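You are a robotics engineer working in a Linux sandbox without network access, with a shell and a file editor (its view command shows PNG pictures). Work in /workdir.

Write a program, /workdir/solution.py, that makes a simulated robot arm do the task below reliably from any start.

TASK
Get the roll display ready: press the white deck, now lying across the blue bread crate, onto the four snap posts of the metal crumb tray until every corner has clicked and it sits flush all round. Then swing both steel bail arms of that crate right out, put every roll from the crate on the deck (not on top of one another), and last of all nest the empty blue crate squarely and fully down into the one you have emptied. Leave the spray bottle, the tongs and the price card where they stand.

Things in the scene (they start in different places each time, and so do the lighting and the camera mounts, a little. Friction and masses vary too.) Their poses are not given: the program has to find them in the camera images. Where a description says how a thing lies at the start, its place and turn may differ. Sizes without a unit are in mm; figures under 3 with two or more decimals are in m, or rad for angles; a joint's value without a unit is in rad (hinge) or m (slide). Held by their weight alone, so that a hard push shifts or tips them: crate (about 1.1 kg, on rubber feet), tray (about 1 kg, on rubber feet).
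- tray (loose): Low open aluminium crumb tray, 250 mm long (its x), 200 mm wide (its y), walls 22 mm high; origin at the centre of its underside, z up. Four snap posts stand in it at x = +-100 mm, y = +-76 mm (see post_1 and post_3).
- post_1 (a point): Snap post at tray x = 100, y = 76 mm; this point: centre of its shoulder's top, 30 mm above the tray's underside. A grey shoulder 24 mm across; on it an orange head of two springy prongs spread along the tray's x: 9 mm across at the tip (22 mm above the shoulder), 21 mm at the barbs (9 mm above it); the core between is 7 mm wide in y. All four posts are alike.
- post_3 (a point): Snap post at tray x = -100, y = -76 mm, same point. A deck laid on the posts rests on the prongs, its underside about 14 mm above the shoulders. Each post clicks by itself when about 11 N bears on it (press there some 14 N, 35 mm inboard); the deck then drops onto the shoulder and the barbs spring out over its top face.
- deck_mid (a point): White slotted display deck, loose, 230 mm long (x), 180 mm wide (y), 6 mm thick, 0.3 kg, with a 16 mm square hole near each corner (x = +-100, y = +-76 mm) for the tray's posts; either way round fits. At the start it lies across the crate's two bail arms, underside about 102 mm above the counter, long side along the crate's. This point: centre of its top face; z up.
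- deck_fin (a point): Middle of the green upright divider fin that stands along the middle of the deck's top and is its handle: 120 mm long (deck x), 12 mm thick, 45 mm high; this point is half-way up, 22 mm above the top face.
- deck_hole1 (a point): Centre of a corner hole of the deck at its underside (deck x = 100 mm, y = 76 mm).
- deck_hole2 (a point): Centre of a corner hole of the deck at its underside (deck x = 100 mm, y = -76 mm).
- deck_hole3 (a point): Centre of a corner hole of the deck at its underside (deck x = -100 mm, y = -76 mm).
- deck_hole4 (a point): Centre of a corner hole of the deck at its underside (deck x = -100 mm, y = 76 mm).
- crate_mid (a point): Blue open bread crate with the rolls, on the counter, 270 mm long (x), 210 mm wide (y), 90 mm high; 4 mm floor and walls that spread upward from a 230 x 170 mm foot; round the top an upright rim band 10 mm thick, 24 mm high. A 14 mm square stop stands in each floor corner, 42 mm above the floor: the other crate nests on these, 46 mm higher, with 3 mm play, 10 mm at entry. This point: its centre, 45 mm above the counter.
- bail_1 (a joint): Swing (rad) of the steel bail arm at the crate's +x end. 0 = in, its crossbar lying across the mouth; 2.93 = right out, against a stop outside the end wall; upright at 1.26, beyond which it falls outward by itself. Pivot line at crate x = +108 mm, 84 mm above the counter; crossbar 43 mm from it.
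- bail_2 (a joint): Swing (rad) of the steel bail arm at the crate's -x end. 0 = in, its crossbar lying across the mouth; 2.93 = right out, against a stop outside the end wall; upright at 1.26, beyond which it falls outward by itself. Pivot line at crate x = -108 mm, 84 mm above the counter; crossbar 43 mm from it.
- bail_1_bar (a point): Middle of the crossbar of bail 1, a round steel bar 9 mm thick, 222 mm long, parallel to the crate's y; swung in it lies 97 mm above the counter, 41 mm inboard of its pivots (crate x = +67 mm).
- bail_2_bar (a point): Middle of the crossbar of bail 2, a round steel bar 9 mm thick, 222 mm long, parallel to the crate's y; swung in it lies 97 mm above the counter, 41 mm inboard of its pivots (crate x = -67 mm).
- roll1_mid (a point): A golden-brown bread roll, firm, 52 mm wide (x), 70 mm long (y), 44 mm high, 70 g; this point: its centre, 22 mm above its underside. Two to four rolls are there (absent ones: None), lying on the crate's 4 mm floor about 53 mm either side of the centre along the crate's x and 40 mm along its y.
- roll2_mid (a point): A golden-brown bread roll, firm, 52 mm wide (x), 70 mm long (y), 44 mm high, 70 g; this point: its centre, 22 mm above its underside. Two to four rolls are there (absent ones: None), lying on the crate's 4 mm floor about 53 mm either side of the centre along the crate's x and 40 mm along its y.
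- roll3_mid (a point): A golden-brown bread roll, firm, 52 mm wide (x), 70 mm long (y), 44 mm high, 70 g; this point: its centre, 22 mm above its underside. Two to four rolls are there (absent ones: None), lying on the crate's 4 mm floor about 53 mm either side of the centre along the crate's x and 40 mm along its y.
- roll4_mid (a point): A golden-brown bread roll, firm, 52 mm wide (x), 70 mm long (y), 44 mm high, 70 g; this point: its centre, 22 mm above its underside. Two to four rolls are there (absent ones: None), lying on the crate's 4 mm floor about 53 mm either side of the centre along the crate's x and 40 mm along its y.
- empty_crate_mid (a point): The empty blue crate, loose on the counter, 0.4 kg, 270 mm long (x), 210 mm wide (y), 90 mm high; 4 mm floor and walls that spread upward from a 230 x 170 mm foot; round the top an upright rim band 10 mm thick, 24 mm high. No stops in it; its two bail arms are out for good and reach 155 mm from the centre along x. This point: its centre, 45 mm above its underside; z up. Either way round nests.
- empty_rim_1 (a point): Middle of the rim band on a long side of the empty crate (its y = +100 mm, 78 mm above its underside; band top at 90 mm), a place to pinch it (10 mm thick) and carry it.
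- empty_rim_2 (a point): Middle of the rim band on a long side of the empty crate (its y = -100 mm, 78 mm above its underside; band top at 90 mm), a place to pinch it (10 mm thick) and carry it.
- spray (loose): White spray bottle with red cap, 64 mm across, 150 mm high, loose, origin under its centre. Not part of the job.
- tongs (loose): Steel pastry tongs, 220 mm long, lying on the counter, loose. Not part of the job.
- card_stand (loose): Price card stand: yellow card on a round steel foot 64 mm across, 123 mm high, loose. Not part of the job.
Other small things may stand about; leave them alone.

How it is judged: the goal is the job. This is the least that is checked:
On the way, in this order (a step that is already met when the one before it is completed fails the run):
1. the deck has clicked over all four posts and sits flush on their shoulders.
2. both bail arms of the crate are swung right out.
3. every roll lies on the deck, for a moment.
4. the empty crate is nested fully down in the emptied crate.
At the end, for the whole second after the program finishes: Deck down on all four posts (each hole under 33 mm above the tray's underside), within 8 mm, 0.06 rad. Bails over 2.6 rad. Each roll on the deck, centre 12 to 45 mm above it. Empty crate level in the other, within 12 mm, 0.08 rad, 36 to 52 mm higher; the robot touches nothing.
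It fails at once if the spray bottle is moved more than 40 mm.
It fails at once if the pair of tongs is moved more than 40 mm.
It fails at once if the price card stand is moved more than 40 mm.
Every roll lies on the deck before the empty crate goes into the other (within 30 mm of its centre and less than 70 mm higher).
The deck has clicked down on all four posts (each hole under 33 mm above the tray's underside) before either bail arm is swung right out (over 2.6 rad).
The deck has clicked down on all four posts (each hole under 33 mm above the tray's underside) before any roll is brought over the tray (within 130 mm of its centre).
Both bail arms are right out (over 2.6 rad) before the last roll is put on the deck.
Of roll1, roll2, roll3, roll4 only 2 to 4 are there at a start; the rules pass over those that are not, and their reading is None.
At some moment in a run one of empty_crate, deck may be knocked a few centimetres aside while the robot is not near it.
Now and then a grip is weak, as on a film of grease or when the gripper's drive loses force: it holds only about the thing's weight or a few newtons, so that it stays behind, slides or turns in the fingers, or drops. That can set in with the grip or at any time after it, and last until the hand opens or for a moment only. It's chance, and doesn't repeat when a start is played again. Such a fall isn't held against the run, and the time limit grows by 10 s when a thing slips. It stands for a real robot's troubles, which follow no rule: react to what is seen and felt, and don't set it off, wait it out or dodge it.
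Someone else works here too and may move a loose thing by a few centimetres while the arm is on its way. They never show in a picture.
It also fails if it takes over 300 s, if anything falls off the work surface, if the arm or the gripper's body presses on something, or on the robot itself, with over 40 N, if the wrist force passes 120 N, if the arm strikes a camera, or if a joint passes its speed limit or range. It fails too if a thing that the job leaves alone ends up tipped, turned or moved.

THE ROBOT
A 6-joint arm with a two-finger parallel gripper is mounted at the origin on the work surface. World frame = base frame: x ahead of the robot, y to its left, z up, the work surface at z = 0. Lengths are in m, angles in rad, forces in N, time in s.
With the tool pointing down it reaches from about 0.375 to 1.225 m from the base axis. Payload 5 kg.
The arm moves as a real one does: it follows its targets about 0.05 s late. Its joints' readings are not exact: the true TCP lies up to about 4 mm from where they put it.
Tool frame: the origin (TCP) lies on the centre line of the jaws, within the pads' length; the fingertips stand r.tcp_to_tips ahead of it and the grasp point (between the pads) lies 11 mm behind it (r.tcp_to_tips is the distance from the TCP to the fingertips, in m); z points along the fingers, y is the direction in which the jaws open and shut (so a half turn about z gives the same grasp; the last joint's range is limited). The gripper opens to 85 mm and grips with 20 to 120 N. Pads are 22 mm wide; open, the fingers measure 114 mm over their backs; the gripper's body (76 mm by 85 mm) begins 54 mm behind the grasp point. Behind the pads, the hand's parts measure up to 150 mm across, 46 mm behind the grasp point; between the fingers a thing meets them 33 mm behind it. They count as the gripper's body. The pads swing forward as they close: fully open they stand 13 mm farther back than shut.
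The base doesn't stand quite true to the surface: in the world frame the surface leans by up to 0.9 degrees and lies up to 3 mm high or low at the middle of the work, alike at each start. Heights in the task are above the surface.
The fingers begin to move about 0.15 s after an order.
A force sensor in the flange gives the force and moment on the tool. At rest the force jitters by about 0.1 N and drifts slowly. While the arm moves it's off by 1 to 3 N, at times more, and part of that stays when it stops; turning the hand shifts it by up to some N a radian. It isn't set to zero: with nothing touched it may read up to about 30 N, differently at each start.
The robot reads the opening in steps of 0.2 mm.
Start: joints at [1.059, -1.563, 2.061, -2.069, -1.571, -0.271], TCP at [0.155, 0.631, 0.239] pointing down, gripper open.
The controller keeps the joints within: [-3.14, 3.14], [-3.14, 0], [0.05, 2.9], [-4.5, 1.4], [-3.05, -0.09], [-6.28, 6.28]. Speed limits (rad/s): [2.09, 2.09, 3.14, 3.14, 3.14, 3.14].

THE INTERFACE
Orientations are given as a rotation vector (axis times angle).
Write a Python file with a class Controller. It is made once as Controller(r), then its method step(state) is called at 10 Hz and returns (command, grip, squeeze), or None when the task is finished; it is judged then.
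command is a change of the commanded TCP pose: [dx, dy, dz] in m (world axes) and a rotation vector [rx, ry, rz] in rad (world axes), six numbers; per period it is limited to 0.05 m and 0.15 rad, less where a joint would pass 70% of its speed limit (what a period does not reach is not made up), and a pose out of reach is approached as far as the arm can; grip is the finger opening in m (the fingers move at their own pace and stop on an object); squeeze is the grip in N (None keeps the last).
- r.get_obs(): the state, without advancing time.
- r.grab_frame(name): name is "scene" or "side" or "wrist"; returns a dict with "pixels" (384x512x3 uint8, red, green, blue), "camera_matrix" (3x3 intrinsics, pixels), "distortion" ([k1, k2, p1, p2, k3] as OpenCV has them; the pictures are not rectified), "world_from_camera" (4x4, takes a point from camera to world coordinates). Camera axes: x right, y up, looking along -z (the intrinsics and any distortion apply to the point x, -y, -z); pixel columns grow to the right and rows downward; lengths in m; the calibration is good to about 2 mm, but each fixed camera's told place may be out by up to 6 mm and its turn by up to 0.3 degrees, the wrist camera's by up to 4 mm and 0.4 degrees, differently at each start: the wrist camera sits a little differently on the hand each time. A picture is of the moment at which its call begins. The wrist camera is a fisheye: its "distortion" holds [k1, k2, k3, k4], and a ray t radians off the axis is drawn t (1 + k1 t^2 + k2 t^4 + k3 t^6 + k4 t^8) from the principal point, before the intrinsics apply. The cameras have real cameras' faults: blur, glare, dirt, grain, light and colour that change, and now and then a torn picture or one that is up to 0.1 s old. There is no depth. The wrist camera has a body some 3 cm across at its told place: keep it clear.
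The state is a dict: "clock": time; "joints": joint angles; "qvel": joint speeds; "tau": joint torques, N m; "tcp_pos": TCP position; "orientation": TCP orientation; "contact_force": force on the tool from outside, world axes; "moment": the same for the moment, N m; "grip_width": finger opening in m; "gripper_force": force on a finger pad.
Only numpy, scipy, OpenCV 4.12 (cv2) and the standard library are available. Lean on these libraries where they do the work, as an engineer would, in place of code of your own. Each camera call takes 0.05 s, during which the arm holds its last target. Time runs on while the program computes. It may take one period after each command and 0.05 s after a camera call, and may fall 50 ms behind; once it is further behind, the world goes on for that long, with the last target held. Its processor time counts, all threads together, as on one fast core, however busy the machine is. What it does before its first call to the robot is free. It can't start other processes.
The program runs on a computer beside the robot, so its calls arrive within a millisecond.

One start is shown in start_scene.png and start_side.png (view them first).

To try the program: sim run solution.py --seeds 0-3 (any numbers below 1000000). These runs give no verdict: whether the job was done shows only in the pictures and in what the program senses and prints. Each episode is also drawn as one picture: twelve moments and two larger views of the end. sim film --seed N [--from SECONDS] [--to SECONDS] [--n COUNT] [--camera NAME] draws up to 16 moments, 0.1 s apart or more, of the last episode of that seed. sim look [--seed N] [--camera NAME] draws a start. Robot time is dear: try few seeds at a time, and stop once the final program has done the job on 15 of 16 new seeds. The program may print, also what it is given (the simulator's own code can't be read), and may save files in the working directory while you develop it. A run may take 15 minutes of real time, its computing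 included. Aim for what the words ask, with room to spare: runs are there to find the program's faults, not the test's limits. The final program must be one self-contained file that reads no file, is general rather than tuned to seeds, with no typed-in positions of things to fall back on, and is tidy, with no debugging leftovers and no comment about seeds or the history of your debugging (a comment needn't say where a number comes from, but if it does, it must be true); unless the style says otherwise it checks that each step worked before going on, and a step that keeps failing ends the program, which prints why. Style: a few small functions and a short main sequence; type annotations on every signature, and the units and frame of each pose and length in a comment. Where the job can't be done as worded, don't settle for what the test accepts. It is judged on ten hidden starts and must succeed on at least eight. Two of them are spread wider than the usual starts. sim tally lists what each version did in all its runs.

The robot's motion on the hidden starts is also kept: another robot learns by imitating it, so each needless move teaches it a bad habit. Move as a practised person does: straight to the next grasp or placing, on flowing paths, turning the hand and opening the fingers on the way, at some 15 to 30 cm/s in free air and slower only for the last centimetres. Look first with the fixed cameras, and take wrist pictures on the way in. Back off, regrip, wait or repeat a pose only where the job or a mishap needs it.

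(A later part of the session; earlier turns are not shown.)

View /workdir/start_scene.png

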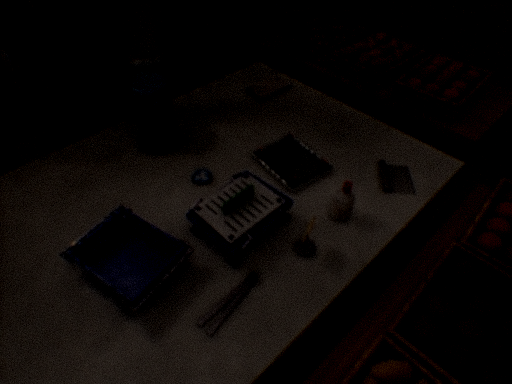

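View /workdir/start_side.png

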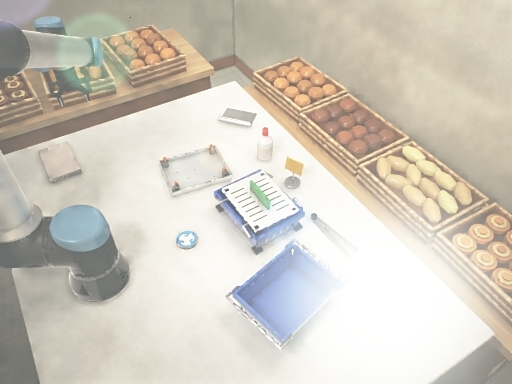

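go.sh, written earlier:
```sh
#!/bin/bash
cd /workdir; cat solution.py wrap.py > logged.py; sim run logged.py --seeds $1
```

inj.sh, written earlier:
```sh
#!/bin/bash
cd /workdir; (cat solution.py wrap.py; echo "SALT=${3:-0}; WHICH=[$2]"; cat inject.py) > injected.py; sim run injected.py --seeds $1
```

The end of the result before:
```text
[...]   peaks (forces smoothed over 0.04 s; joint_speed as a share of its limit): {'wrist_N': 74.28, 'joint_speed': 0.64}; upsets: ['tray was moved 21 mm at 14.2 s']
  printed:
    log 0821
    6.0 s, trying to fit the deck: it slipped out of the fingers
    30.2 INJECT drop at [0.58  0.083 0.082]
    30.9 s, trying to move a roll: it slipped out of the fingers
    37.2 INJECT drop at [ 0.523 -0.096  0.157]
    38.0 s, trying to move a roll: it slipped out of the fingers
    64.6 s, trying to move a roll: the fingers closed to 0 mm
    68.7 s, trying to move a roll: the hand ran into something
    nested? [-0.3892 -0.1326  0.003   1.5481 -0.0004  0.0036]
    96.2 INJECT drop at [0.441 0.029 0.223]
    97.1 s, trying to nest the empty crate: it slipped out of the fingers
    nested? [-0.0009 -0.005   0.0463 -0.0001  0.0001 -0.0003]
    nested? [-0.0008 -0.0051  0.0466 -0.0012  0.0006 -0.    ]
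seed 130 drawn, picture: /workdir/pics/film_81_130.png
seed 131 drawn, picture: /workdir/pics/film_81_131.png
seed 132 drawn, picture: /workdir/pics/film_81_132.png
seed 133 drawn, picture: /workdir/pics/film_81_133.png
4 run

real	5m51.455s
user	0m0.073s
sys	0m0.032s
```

```bash
cd /workdir && sed -n 1,620p solution.py
```

```bash
cd /workdir && sed -n 620,1000p solution.py
```

```bash
cd /workdir && sed -n 1000,1400p solution.py; cat go.sh inj.sh wrap.py; sim tally
```

```text
"""Snap the deck onto the tray, swing the bails out, lay out the rolls, nest the empty crate.

Units: m, rad, N, s. A pose is a 4x4 matrix, in the world frame unless its comment says otherwise.
Frames: tray, crates and rolls have their origin under their centre, the deck at the centre of its
top face; all have z up. The hand frame lies at the TCP with z pointing back
along the fingers (up), y along the jaws and x towards the wrist camera.
"""
from __future__ import annotations

from collections.abc import Callable, Generator, Sequence
from dataclasses import dataclass, field, replace
from itertools import product
from typing import Any

import cv2
import numpy as np
from scipy import fft
from scipy.spatial.transform import Rotation

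cv2.setNumThreads(1)
inv, norm = np.linalg.inv, np.linalg.norm
Array = np.ndarray
Tint = Callable[[Array], Array]     # how strongly white-balanced pixels show some colour
Steps = Generator[None, None, Any]  # an action; it yields once per control period

PERIOD = 0.1                       # s
FAST, EASY, SLOW = 0.28, 0.16, 0.04  # m/s: free air, close to things, last centimetres
TURN_SPEED = 1.3                   # rad/s
RAMP = 4                           # periods over which a stroke speeds up or slows down
BUMP = 18.0                        # N of sudden force that stop a stroke
TRIES = 5
OVER_ALL = 0.170                   # m above the counter: clears the spray bottle, the tallest thing
DECK_ON_CRATE, DECK_ON_TRAY = 0.108, 0.036  # m, the deck's top above the counter
POST_TIPS = 0.058                  # m, the deck's top above the counter as it meets the posts' tips
CRATE_RIM, NESTED = 0.09, 0.046    # m above a crate's underside: its rim, a nested crate's underside
CRATE_FLOOR = 0.004                # m thick
MOUTH = np.array([0.125, 0.095])            # m, half sizes inside a crate's rim
WITH_BAILS = np.array([0.157, 0.117])       # m, its half sizes with the bails out
CORNERS = list(product((0.1, -0.1), (0.076, -0.076)))  # m, posts and holes, tray or deck frame
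FLIP = np.diag([1.0, -1.0, -1.0, 1.0])      # half a turn about x


class Mishap(Exception):
    """A step did not work out; the message says why."""


# ---------------------------------------------------------------- geometry

def pose(x: float = 0, y: float = 0, z: float = 0,
         yaw: float = 0, pitch: float = 0, roll: float = 0) -> Array:
    """Pose from a position (m) and intrinsic z-y-x angles (rad)."""
    out = np.eye(4)
    out[:3, :3] = Rotation.from_euler("ZYX", (yaw, pitch, roll)).as_matrix()
    out[:3, 3] = x, y, z
    return out


def coords(frame: Array) -> Array:
    """Inverse of pose()."""
    return np.r_[frame[:3, 3], Rotation.from_matrix(frame[:3, :3]).as_euler("ZYX")]


def from_twist(twist: Array) -> Array:
    """Pose from a shift (m) and a rotation vector (rad)."""
    out = np.eye(4)
    out[:3, :3], out[:3, 3] = cv2.Rodrigues(twist[3:])[0], twist[:3]
    return out


def to_twist(frame: Array) -> Array:
    """Inverse of from_twist()."""
    return np.r_[frame[:3, 3], Rotation.from_matrix(frame[:3, :3]).as_rotvec()]


def apply(frame: Array, points: Array) -> Array:
    return points @ frame[:3, :3].T + frame[:3, 3]


def unit(vectors: Array) -> Array:
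    return vectors / (norm(vectors, axis=-1, keepdims=True) + 1e-12)


def raised(frame: Array, lift: float) -> Array:
    """The pose moved `lift` m along world z."""
    return pose(z=lift) @ frame


def at_height(frame: Array, z: float) -> Array:
    """The pose moved to world height `z` m."""
    return raised(frame, z - frame[2, 3])


def apart(a: Array, b: Array) -> float:
    """Horizontal distance of two poses, m."""
    return float(norm(a[:2, 3] - b[:2, 3]))


def lean(frame: Array) -> float:
    """Angle between a pose's z and its parent's, rad."""
    return float(np.arccos(np.clip(frame[2, 2], -1, 1)))


def both_ways(frame: Array) -> list[Array]:
    return [frame, frame @ pose(yaw=np.pi)]


def rectangle(half_x: float, half_y: float, z: float, x: float = 0, y: float = 0) -> Array:
    return np.array([(x + i * half_x, y + j * half_y, z) for i, j in product((1, -1), repeat=2)])


def oval(half_x: float, half_y: float, z: float, power: float = 2.8) -> Array:
    angle = np.linspace(0, 2 * np.pi, 20, endpoint=False)
    ring = np.c_[np.cos(angle), np.sin(angle)]
    ring /= norm(ring, ord=power, axis=1, keepdims=True)
    return np.c_[ring * (half_x, half_y), np.full(len(ring), z)]


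# ---------------------------------------------------------------- what things look like

def dark(rgb: Array) -> Array:
    return 1.5 - (rgb[..., 0] + rgb[..., 1] + rgb[..., 2]) / 3


def green(rgb: Array) -> Array:
    return rgb[..., 1] - np.maximum(rgb[..., 0], rgb[..., 2])


def blue(rgb: Array) -> Array:
    return rgb[..., 2] - np.maximum(rgb[..., 0], rgb[..., 1])


def orange(rgb: Array) -> Array:
    return rgb[..., 0] - 0.3 * rgb[..., 1] - 0.7 * rgb[..., 2]


@dataclass(frozen=True, eq=False)
class Shape:
    """Convex parts that stand out from their surroundings by one tint."""
    tint: Tint                          # high on the parts
    parts: list[Array]                  # vertices, m, in the thing's frame
    level: float                        # m, height of the plane in which it is searched for
    cell: float                         # m, resolution of that search
    spacing: float                      # m between samples of its outline
    halo: int = 11                      # cells across the surroundings it is compared with
    faint: float = -1.0                 # m; below this height its outline is ill-defined
    pitch: float = 0.0                  # m along x after which its pattern repeats


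SLOTS = Shape(dark, [rectangle(.0025, .027, 0, .025 * i, y)
                     for i in range(-3, 4) for y in (-.046, .046)], 0, .0025, .009, pitch=.025)
FIN = Shape(green, [np.r_[rectangle(.06, .006, 0), rectangle(.06, .006, .045)]], .022, .004, .008)
HEADS = Shape(orange, [np.r_[rectangle(.004, .004, .036, *c), rectangle(.0105, .004, .039, *c),
                             rectangle(.0045, .004, .053, *c)] for c in CORNERS], .042, .003, .003)
SHOULDERS = Shape(dark, [np.r_[oval(.012, .012, .004, 2), oval(.012, .012, .034, 2)] + (*c, 0)
                         for c in CORNERS], .02, .004, .006)
CRATE = Shape(blue, [np.r_[rectangle(.135, .105, .09), rectangle(.135, .105, .066),
                           rectangle(.115, .085, 0)]], .09, .004, .007, halo=25, faint=.089)
ROLLS = [Shape(orange, [np.r_[oval(.62 * x, .68 * y, -z), oval(x, y, -.36 * z), oval(x, y, .28 * z),
                              oval(.62 * x, .68 * y, .96 * z)] + (0, 0, z)], z, .003, .005)
         for x, y, z in ((.026, .035, .022), (.022, .035, .026), (.022, .026, .035))]
ROLL = ROLLS[0]  # the right way up; the others have fallen on their side or their end


class View:
    """One white-balanced picture, with its camera model and the hand's pose at that moment."""

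    def __init__(self, frames: Sequence[dict], hand: Array, opening: float, mount: Array) -> None:
        self.matrix, self.distortion = frames[0]["camera_matrix"], frames[0]["distortion"]
        self.told = frames[0]["world_from_camera"] @ FLIP  # camera pose: z ahead, y down
        self.on_wrist = len(self.distortion) == 4
        self.camera = self.told @ mount if self.on_wrist else self.told
        self.hand = hand
        image = np.mean([frame["pixels"] for frame in frames], axis=0, dtype=np.float32)
        self.clear = np.ones(image.shape[:2], np.float32)  # 0 where something is in the way
        if self.on_wrist:
            self.hide_gripper(opening)
        middle = image[60:300:4, 110:400:4].reshape(-1, 3)
        brightness = middle.sum(axis=1)
        counter = np.median(middle[brightness >= np.percentile(brightness, 60)], axis=0)
        self.image = image / np.maximum(counter, 4)
        self.worth = float(counter.min() / (counter.min() + 20))  # 0..1; low for a dark picture

    def hide_gripper(self, opening: float) -> None:
        left, right = 226 - 390 * opening, 237 + 480 * opening  # px, the fingertips' columns
        outline = [(60, 384), (92, 260), (left - 50, 228), (left - 6, 209), (left + 6, 209),
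                   (left + 6, 252), (right - 8, 252), (right - 8, 207), (right + 8, 207),
                   (right + 48, 232), (360, 290), (360, 340), (310, 384)]
        cv2.fillPoly(self.clear, [np.int32(outline)], 0)

    def hide(self, frame: Array, vertices: Array) -> None:
        """Mask the convex body with these vertices (m, in `frame`)."""
        dense = np.concatenate([w * vertices[:, None] + (1 - w) * vertices for w in (.25, .5)])
        pixels = self.project(apply(inv(self.camera) @ frame, dense.reshape(-1, 3)))
        cv2.fillConvexPoly(self.clear, cv2.convexHull(np.int32(pixels)), 0)

    def project(self, points: Array) -> Array:
        """Pixels of points (m, camera frame); any array shape, and rays beyond 90 degrees too."""
        k, radius = self.distortion, np.hypot(points[..., 0], points[..., 1]) + 1e-9
        angle = np.arctan2(radius, points[..., 2])
        if self.on_wrist:
            ray, terms = np.minimum(angle, 1.9), [k[3], k[2], k[1], k[0], 1]
        else:
            ray, terms = np.tan(np.minimum(angle, 1.0)), [k[4], k[1], k[0], 1]
        flat = points[..., :2] * (ray * np.polyval(terms, ray * ray) / radius)[..., None]
        return np.float32(flat * self.matrix.diagonal()[:2] + self.matrix[:2, 2])

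    def sample(self, tint: Tint, points: Array) -> tuple[Array, Array]:
        """Colour mix, and whether it can be seen, at a 2-D array of points (m, camera frame)."""
        pixels = self.project(points)
        mix = tint(cv2.remap(self.image, pixels, None, cv2.INTER_LINEAR))
        return mix, cv2.remap(self.clear, pixels, None, cv2.INTER_LINEAR) > 0.99


# ---------------------------------------------------------------- finding things roughly

def contrast_map(shape: Shape, view: View, plane: Array, cells: int) -> Array:
    """The picture laid onto the x-y plane of `plane`, as local contrast in -1..1."""
    axis = np.arange(-cells, cells + 1, dtype=np.float32) * shape.cell
    to_camera = np.float32(inv(view.camera) @ plane)
    points = axis[:, None] * to_camera[:3, 0] + (axis[:, None] * to_camera[:3, 1])[:, None]
    mix, seen = view.sample(shape.tint, points + to_camera[:3, 3])
    mix, seen = np.maximum(mix, 0), np.float32(seen)
    around = cv2.blur(mix * seen, (shape.halo,) * 2) / (cv2.blur(seen, (shape.halo,) * 2) + 1e-3)
    detail = (mix - around) * seen
    return np.tanh(detail / (0.06 + 4 * np.median(np.abs(detail[::3, ::3]))))


def template(shape: Shape, eye: Array, turn: float, cells: int) -> Array:
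    """What contrast_map() shows of the shape turned by `turn`, from `eye` (m, plane frame)."""
    mask, place = np.zeros((2 * cells + 1,) * 2, np.uint8), pose(z=-shape.level, yaw=turn)
    for part in shape.parts:
        rays = apply(place, part) - eye
        flat = eye[:2] - rays[:, :2] * eye[2] / np.minimum(rays[:, 2:], -0.01)
        hull = cv2.convexHull(np.int32((flat / shape.cell + cells) * 16))
        cv2.fillConvexPoly(mask, hull, 255, shift=4)
    detail = np.float32(mask) - cv2.blur(np.float32(mask), (shape.halo,) * 2)
    return detail / (np.abs(detail).sum() + 1)


def score_map(shape: Shape, view: View, guess: Array, reach: float, turns: Array) -> Array:
    """Match for each turn (rad) and each y, x shift of up to `reach` m in the frame of `guess`."""
    plane = guess @ pose(z=shape.level)
    eye = (inv(plane) @ view.camera)[:3, 3]
    size = int((max(norm(part, axis=1).max() for part in shape.parts) + 0.02) / shape.cell)
    seen = contrast_map(shape, view, plane, size + round(reach / shape.cell))
    stack = np.array([template(shape, eye, turn, size) for turn in turns])
    padded, valid = (fft.next_fast_len(len(seen), real=True),) * 2, len(seen) - 2 * size
    spectrum = fft.rfft2(seen, padded) * fft.rfft2(stack, padded).conj()
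    return fft.irfft2(spectrum, padded)[:, :valid, :valid]


def peaks(scores: Array, guess: Array, reach: float, turns: Array,
          count: int = 1) -> list[tuple[float, Array]]:
    """The best separate matches of a score map, as (score, pose)."""
    best, found = scores.max(axis=0), []
    shifts = np.linspace(-reach, reach, len(best))
    for _ in range(count):
        _, score, _, (col, row) = cv2.minMaxLoc(best)
        turn = turns[scores[:, row, col].argmax()]
        found.append((score, guess @ pose(shifts[col], shifts[row], yaw=turn)))
        best[np.hypot(shifts - shifts[col], shifts[:, None] - shifts[row]) < 0.045] = -1
    return found


def search(shape: Shape, view: View, guess: Array, reach: float, turns: Array,
           count: int = 1) -> list[tuple[float, Array]]:
    return peaks(score_map(shape, view, guess, reach, turns), guess, reach, turns, count)


ANY_TURN = np.linspace(-np.pi / 2, np.pi / 2, 30, endpoint=False)  # rad
SMALL_TURN = np.linspace(-0.35, 0.35, 11)


def search_counter(shapes: Sequence[Shape], views: Sequence[View], height: float,
                   taken: Sequence[Array]) -> Array:
    """Rough pose of a thing `height` m up, anywhere in the arm's reach but at `taken` poses."""
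    guess = pose(x=0.5, z=height)  # the middle of the space in front of the robot
    for reach, cell in ((0.7, 0.007), (0.06, 0.004)):
        scores = sum(view.worth * score_map(replace(shape, cell=cell), view, guess, reach, ANY_TURN)
                     for shape, view in product(shapes, views))
        shifts = np.linspace(-reach, reach, scores.shape[1])
        x, y = np.meshgrid(shifts + guess[0, 3], shifts + guess[1, 3])
        free = (np.hypot(x, y) > 0.35) & (np.hypot(x, y) < 1.0)
        for other in taken:
            free &= np.hypot(x - other[0, 3], y - other[1, 3]) > 0.2
        found = peaks(scores * free, guess, reach, ANY_TURN)[0][1]
        guess = pose(*found[:3, 3])
    return found


# ---------------------------------------------------------------- measuring things exactly

def lying(height: float, slant: float) -> Array:
    """The play of a thing whose height is known to `height` m and its lean to `slant` rad."""
    return np.array([0.1, 0.1, height, slant, slant, 0.5])


@dataclass
class Sighting:
    """Edges found in one picture: each point should lie in a plane through the camera."""
    told: Array      # the camera's pose as reported
    points: Array    # m, thing's frame
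    normals: Array   # px per m, camera frame
    frame: Array     # the thing's pose by this picture alone
    share: float = 0.0  # how much of the outline that is in sight agrees with that pose


@dataclass(eq=False)
class Track:
    """A thing, where it is believed to be, and the pictures that say so."""
    shape: Shape
    frame: Array
    play: Array                                 # doubt about that pose, as a twist (m, rad)
    sightings: list[Sighting] = field(default_factory=list)
    odd: Sighting | None = None                 # the last sighting, if it disagreed
< truncated lines 316-329 >
... np.sign(axes[2] @ rays.mean(axis=0))
        axes[0] *= np.linalg.det(axes)
        local = rays @ axes.T
        flat = np.float32(local[:, :2] / np.maximum(local[:, 2:], 1e-3))
        hull = part[cv2.convexHull(flat, returnPoints=False)[:, 0]]
        starts.append(hull)
        sides.append(np.roll(hull, -1, axis=0) - hull)
    starts, sides = np.concatenate(starts), np.concatenate(sides)
    counts = np.maximum(np.rint(norm(sides, axis=1) / shape.spacing), 1).astype(int)
    side = np.repeat(np.arange(len(sides)), counts)
    along = (np.arange(len(side)) - (np.cumsum(counts) - counts)[side] + 0.5) / counts[side]
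    return starts[side] + along[:, None] * sides[side], unit(sides[side])


def find_edges(shape: Shape, view: View, frame: Array, reach: int) -> tuple[Sighting, int]:
    """The edges within `reach` px of the outline at `frame`, and how many were looked for."""
    to_camera = inv(view.camera) @ frame
    points, tangents = outline(shape, inv(to_camera)[:3, 3])
    rays, tangents = apply(to_camera, points), tangents @ to_camera[:3, :3].T
    pixel = norm(rays, axis=1, keepdims=True) / view.matrix[0, 0]  # m per px at each point
    outward = unit(np.cross(tangents, rays)) * pixel
    offsets = np.arange(-reach - 1, reach + 1.1, 0.5)
    mix, seen = view.sample(shape.tint, rays[:, None] + offsets[:, None] * outward[:, None])
    mix, seen = cv2.GaussianBlur(mix, (5, 1), 1.0), seen.all(axis=1)
    fall, offsets = mix[:, :-2] - mix[:, 2:], offsets[1:-1]
    best = (fall * (1 - 0.5 * (offsets / (reach + 1)) ** 2))[:, 1:-1].argmax(axis=1) + 1
    before, top, after = (fall[np.arange(len(best)), best + i] for i in (-1, 0, 1))
    between = np.clip(0.5 * (before - after) / np.minimum(before - 2 * top + after, -1e-6), -1, 1)
    edge = rays + (offsets[best] + 0.5 * between)[:, None] * outward
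    good = seen & (seen.mean() > 0.3) & (top > max(0.025, 0.25 * np.percentile(top * seen, 90)))
    normals = unit(np.cross(tangents, edge)) / pixel * np.where(points[:, 2:] < shape.faint, 0.25, 1)
    return Sighting(view.told, points[good], normals[good], frame), int(seen.sum())


def misfit(sighting: Sighting, frame: Array, mount: Array) -> tuple[Array, Array, Array]:
    """Edge errors (px) and their derivatives by twists of the thing and of the camera mount."""
    to_camera = inv(sighting.told @ mount) @ frame
    rays, normals = apply(to_camera, sighting.points), sighting.normals
    turned = normals @ to_camera[:3, :3]
    return ((rays * normals).sum(axis=1), np.c_[turned, np.cross(sighting.points, turned)],
            -np.c_[normals, np.cross(rays, normals)])


def adjust(tracks: Sequence[Track], mount: Array, free_mount: bool = False,
           tolerance: float = 0.6) -> Array:
    """Robustly fit the tracks' poses to their sightings; returns the camera mount's correction.

    The unknowns are a twist of the mount and, per track, a twist and a bias of its edges (px).
    Edges more than `tolerance` px off count less, and so do whole pictures that fit badly.
    """
    size, biases = 6 + 7 * len(tracks), np.zeros(len(tracks))
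    mount_doubt = np.repeat([0.0025, 0.005], 3) * (1 if free_mount else 1e-4)
    doubt = np.concatenate([mount_doubt] + [
        np.r_[t.play, 0.3] for t in tracks])
    for _ in range(4):
        drift = np.concatenate([to_twist(mount) * free_mount] + [
            np.r_[to_twist(inv(t.expected) @ t.frame), b] for t, b in zip(tracks, biases)])
        system, target = np.diag(doubt ** -2.0), -drift / doubt ** 2
        for i, track in enumerate(tracks):
            for sighting in track.sightings:
                errors, by_thing, by_mount = misfit(sighting, track.frame, mount)
                errors += biases[i]
                rows = np.zeros((len(errors), size))
                rows[:, :6], rows[:, 6 + 7 * i:12 + 7 * i], rows[:, 12 + 7 * i] = by_mount, by_thing, 1
                weights = 1 / (1 + (errors / tolerance) ** 2)
                weights *= weights.mean() ** 2 if len(track.sightings) > 1 else 1
                system += rows.T * weights @ rows
                target -= rows.T * weights @ errors
        step = np.linalg.solve(system, target)
        mount = mount @ from_twist(step[:6] * free_mount)
        biases += step[12::7]
        for track, twist in zip(tracks, step[6:].reshape(-1, 7)):
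            track.frame = track.frame @ from_twist(twist[:6])
    return mount


def measure(shape: Shape, view: View, guess: Array, play: Array,
            reaches: Sequence[int] = (5, 3, 2), expected: Array | None = None) -> Sighting | None:
    """Fit the shape to one picture, starting at `guess`; None if it is not there."""
    def support(frame: Array) -> int:
        edges, looked_for = find_edges(shape, view, frame, 2)
        return 2 * len(edges.points) - looked_for

    trial, mount = Track(shape, guess, play), inv(view.told) @ view.camera
    trial.expected = guess if expected is None else expected
    for reach in reaches:
        if shape.pitch and reach == reaches[-1]:  # only the pattern's ends tell one slot from the next
            trial.frame = max((trial.frame @ pose(x=i * shape.pitch) for i in (0, 1, -1)), key=support)
        sighting, in_sight = find_edges(shape, view, trial.frame, reach)
        if len(sighting.points) < 24:
            return None
        trial.sightings = [sighting]
        adjust([trial], mount, tolerance=0.3 * reach)
    errors = misfit(sighting, trial.frame, mount)[0]
    sighting.frame = trial.frame
    sighting.share = float(np.sum(np.abs(errors - np.median(errors)) < 1) / in_sight)
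    return sighting if sighting.share > 0.6 else None


def agree(a: Array, b: Array) -> bool:
    """Whether two poses are the same but for the errors of a good picture."""
    offset = inv(a) @ b
    return norm(offset[:3, 3]) < 0.008 and lean(offset) < 0.025 and abs(coords(offset)[3]) < 0.12


def observe(track: Track, view: View) -> None:
    """Update a track. One odd picture may be stale; two alike mean that the thing has moved."""
    turns = ANY_TURN if track.misses % 3 == 2 else SMALL_TURN
    matches = search(track.shape, view, track.frame, 0.1 if track.misses else 0.05, turns, count=3)
    guess = max(matches, key=lambda match: match[0] * (1 - 5 * apart(match[1], track.frame)))[1]
    sighting = measure(track.shape, view, guess, track.play, expected=track.expected)
    track.sure, track.misses = False, 0 if sighting else track.misses + 1
    if sighting is None:
        return
    if track.sightings and agree(sighting.frame, track.frame):
        track.sightings, track.sure = track.sightings[-19:] + [sighting], True
    elif track.odd and agree(sighting.frame, track.odd.frame):
        track.sightings, track.frame, track.sure = [track.odd, sighting], sighting.frame, True
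    elif not track.sightings and (sighting.share > 0.8 or agree(sighting.frame, track.frame)):
        track.sightings, track.frame = [sighting], sighting.frame
    else:
        track.odd = sighting
        return
    track.odd = None
    adjust([track], inv(view.told) @ view.camera)


def search_fallen(shape: Shape, view: View, near: Array, heights: Sequence[float],
                  other: Array) -> Array | None:
    """Pose of a thing that fell close to `near`, to one of `heights` (m) and perhaps aslant.

    A match at the pose `other` is some other thing that looks the same.
    """
    x, y, _, yaw = coords(near)[:4]
    fits = []
    for slant in (0, 0.25, 0.5):
        tilts = {(0, slant), (0, -slant), (slant, 0), (-slant, 0)}
        found = [match for z, tilt in product(heights, tilts) for match in
                 search(shape, view, pose(x, y, z, yaw, *tilt), 0.16, np.linspace(-.8, .8, 17), 2)]
        for _, guess in sorted(found, key=lambda match: -match[0])[:6]:
            fit = measure(shape, view, guess, lying(0.03, 0.3), (8, 6, 4, 3, 2))
            if fit and norm((fit.frame - other)[:3, 3]) > 0.025:
                fits.append(fit)
        if any(fit.share > 0.85 for fit in fits):
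            break
    return max(fits, key=lambda fit: fit.share ** 3 * len(fit.points)).frame if fits else None


def colour_at(view: View, tint: Tint, frame: Array, points: Array) -> Array:
    """The colour mix at those of the points (m, in `frame`) that are in sight."""
    mix, seen = view.sample(tint, apply(inv(view.camera) @ frame, points)[None])
    return mix[seen]


def find_rolls(view: View, floor: Array, reach: float) -> list[Track]:
    """The rolls that lie on the x-y plane of `floor`, within `reach` m of its origin."""
    def merit(fit: tuple[Shape, Sighting]) -> float:
        errors = misfit(fit[1], fit[1].frame, inv(view.told) @ view.camera)[0]
        return fit[1].share - 0.3 * np.abs(errors).mean() + 0.08 * (fit[0] is ROLL)

    rolls, play = [], lying(0.002, 0.01)
    for score, guess in search(ROLL, view, floor, reach, ANY_TURN[::2], count=7):
        fits = [(shape, measure(shape, view, guess, play)) for shape in ROLLS if score > 0.2]
        shape, best = max((fit for fit in fits if fit[1]), key=merit, default=(None, None))
        if best and all(apart(best.frame, other.frame) > 0.035 for other in rolls):
            crust = colour_at(view, orange, best.frame, oval(.014, .018, 1.5 * shape.level))
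            if len(crust) and np.percentile(crust, 25) > 0.1:
                rolls.append(Track(shape, best.frame, play))
    return rolls


def bar_at(end: int, swing: float) -> Array:
    """Pose of a bail's crossbar in the crate frame; `end` is the sign of its x."""
    angle = swing + np.arctan2(0.013, 0.041)
    return pose(end * (0.108 - 0.043 * np.cos(angle)), 0, 0.084 + 0.043 * np.sin(angle))


def bail_is_in(view: View, crate: Array, end: int) -> bool:
    """Whether a colourless bar lies across the blue and the rolls inside the crate."""
    def tint(x: float) -> float:
        line = np.linspace((x, -0.085, 0), (x, 0.085, 0), 35)
        mix = colour_at(view, blue, crate @ bar_at(end, 0), line)
        return float(np.percentile(np.abs(mix), 65)) if len(mix) else np.inf
    tints = [tint(x) for x in np.arange(-0.016, 0.017, 0.002)]
    return min(tints[5:-5]) < 0.35 * max(tints)


class Held:
    """A thing in the fingers. It may slide or turn between the pads."""
    JOLTS = [pose(), pose(z=-0.012), pose(z=-0.024)] + [  # hand frame: how it may have moved
        pose(**{axis: angle}) for angle in (0.12, -0.12, 0.26, -0.26) for axis in ("roll", "pitch")]

    def __init__(self, shape: Shape, frame: Array, width: float) -> None:
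        self.shape, self.width = shape, width  # width: m between the pads when it was gripped
        self.gripped, self.slip = frame, np.eye(4)  # hand frame: its first pose, its motion since
        self.misses = 0

    @property
    def frame(self) -> Array:
        """Its pose in the hand frame."""
        return self.slip @ self.gripped

    @property
    def askew(self) -> bool:
        """It has turned too far, or its pose is no longer known."""
        return self.misses >= 3 or lean(self.slip) > 0.35

    def observe(self, view: View) -> None:
        shape = replace(self.shape, parts=[apply(self.gripped, part) for part in self.shape.parts],
                        faint=self.shape.faint + self.gripped[2, 3])
        play = np.array([0.004, 0.002, 0.005, 0.03, 0.06, 0.015])
        self.misses += 1
        for jolt in self.JOLTS:
            sighting = measure(shape, view, view.hand @ jolt @ self.slip, play, (8, 5, 3, 2), view.hand)
            if sighting and sighting.share > 0.75:
                self.slip, self.misses = inv(view.hand) @ sighting.frame, 0
                return


# ---------------------------------------------------------------- the arm

class Arm:
    """Moves the hand in strokes that overlap, so that one flows into the next."""

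    def __init__(self, robot: Any) -> None:
        self.robot = robot
        self.state = robot.get_obs()
        self.target = coords(self.hand)   # coords() of the commanded hand pose, yaw unwrapped
        self.plan = np.zeros((0, 6))      # changes of the target in the periods to come
        self.opening, self.squeeze = 0.085, 40.0  # m, N
        self.mount = np.eye(4)            # the wrist camera's true pose in its reported one
        self.zero = np.zeros(3)           # N, world axes: the force sensor's reading when free

    @property
    def hand(self) -> Array:
        return from_twist(np.r_[self.state["tcp_pos"], self.state["orientation"]]) @ FLIP

    @property
    def goal(self) -> Array:
        """The hand's pose once the plan has run out."""
        return pose(*(self.target + self.plan.sum(axis=0)))

    @property
    def force(self) -> Array:
        """Force on the hand since the last tare, N, world axes."""
        return self.state["contact_force"] - self.zero

    @property
    def width(self) -> float:
        return self.state["grip_width"]

    def tare(self) -> None:
        self.zero = self.state["contact_force"].copy()

    def look(self, camera: str = "wrist", frames: int = 1) -> View:
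        self.state = self.robot.get_obs()
        pictures = [self.robot.grab_frame(camera) for _ in range(frames)]
        return View(pictures, self.hand, self.width, self.mount)

    def command(self) -> Array:
        """Take this period's part of the plan, as a shift and a rotation vector in world axes."""
        before = pose(*self.target)
        self.target, self.plan = self.target + self.plan[:1].sum(axis=0), self.plan[1:]
        after = pose(*self.target)
        return np.r_[after[:3, 3] - before[:3, 3], to_twist(after @ inv(before))[3:]]

    def route(self, goal: Array, start: Array | None = None) -> tuple[float, Array]:
        """The wrist's effort (rad) and the change of coords() to `goal` from the plan's end."""
        start = self.target + self.plan.sum(axis=0) if start is None else start
        change = coords(goal) - start
        yaws = (change[3] + np.pi) % (2 * np.pi) - np.pi + 2 * np.pi * np.arange(-1, 2)
        swing = np.arctan2(goal[1, 3], goal[0, 3]) - np.arctan2(self.target[1], self.target[0])
        wrist = self.state["joints"][5] + swing - (start[3] - self.target[3]) - yaws
        efforts = np.abs(yaws) + 0.15 * np.abs(wrist) + 8 * np.maximum(np.abs(wrist) - 5.3, 0)
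        change[3] = yaws[efforts.argmin()]
        return float(efforts.min()), change

    def effort(self, *goals: Array) -> float:
        """The wrist's effort (rad) for going to these hand poses in turn."""
        total, start = 0.0, self.target + self.plan.sum(axis=0)
        for goal in goals:
            effort, change = self.route(goal, start)
            total, start = total + effort, start + change
        return total

    def add(self, changes: Array) -> None:
        plan = np.zeros((max(len(changes), len(self.plan)), 6))
        plan[:len(self.plan)] += self.plan
        plan[:len(changes)] += changes
        self.plan = plan

    def stroke(self, goal: Array, speed: float, ramp: int = RAMP) -> None:
```

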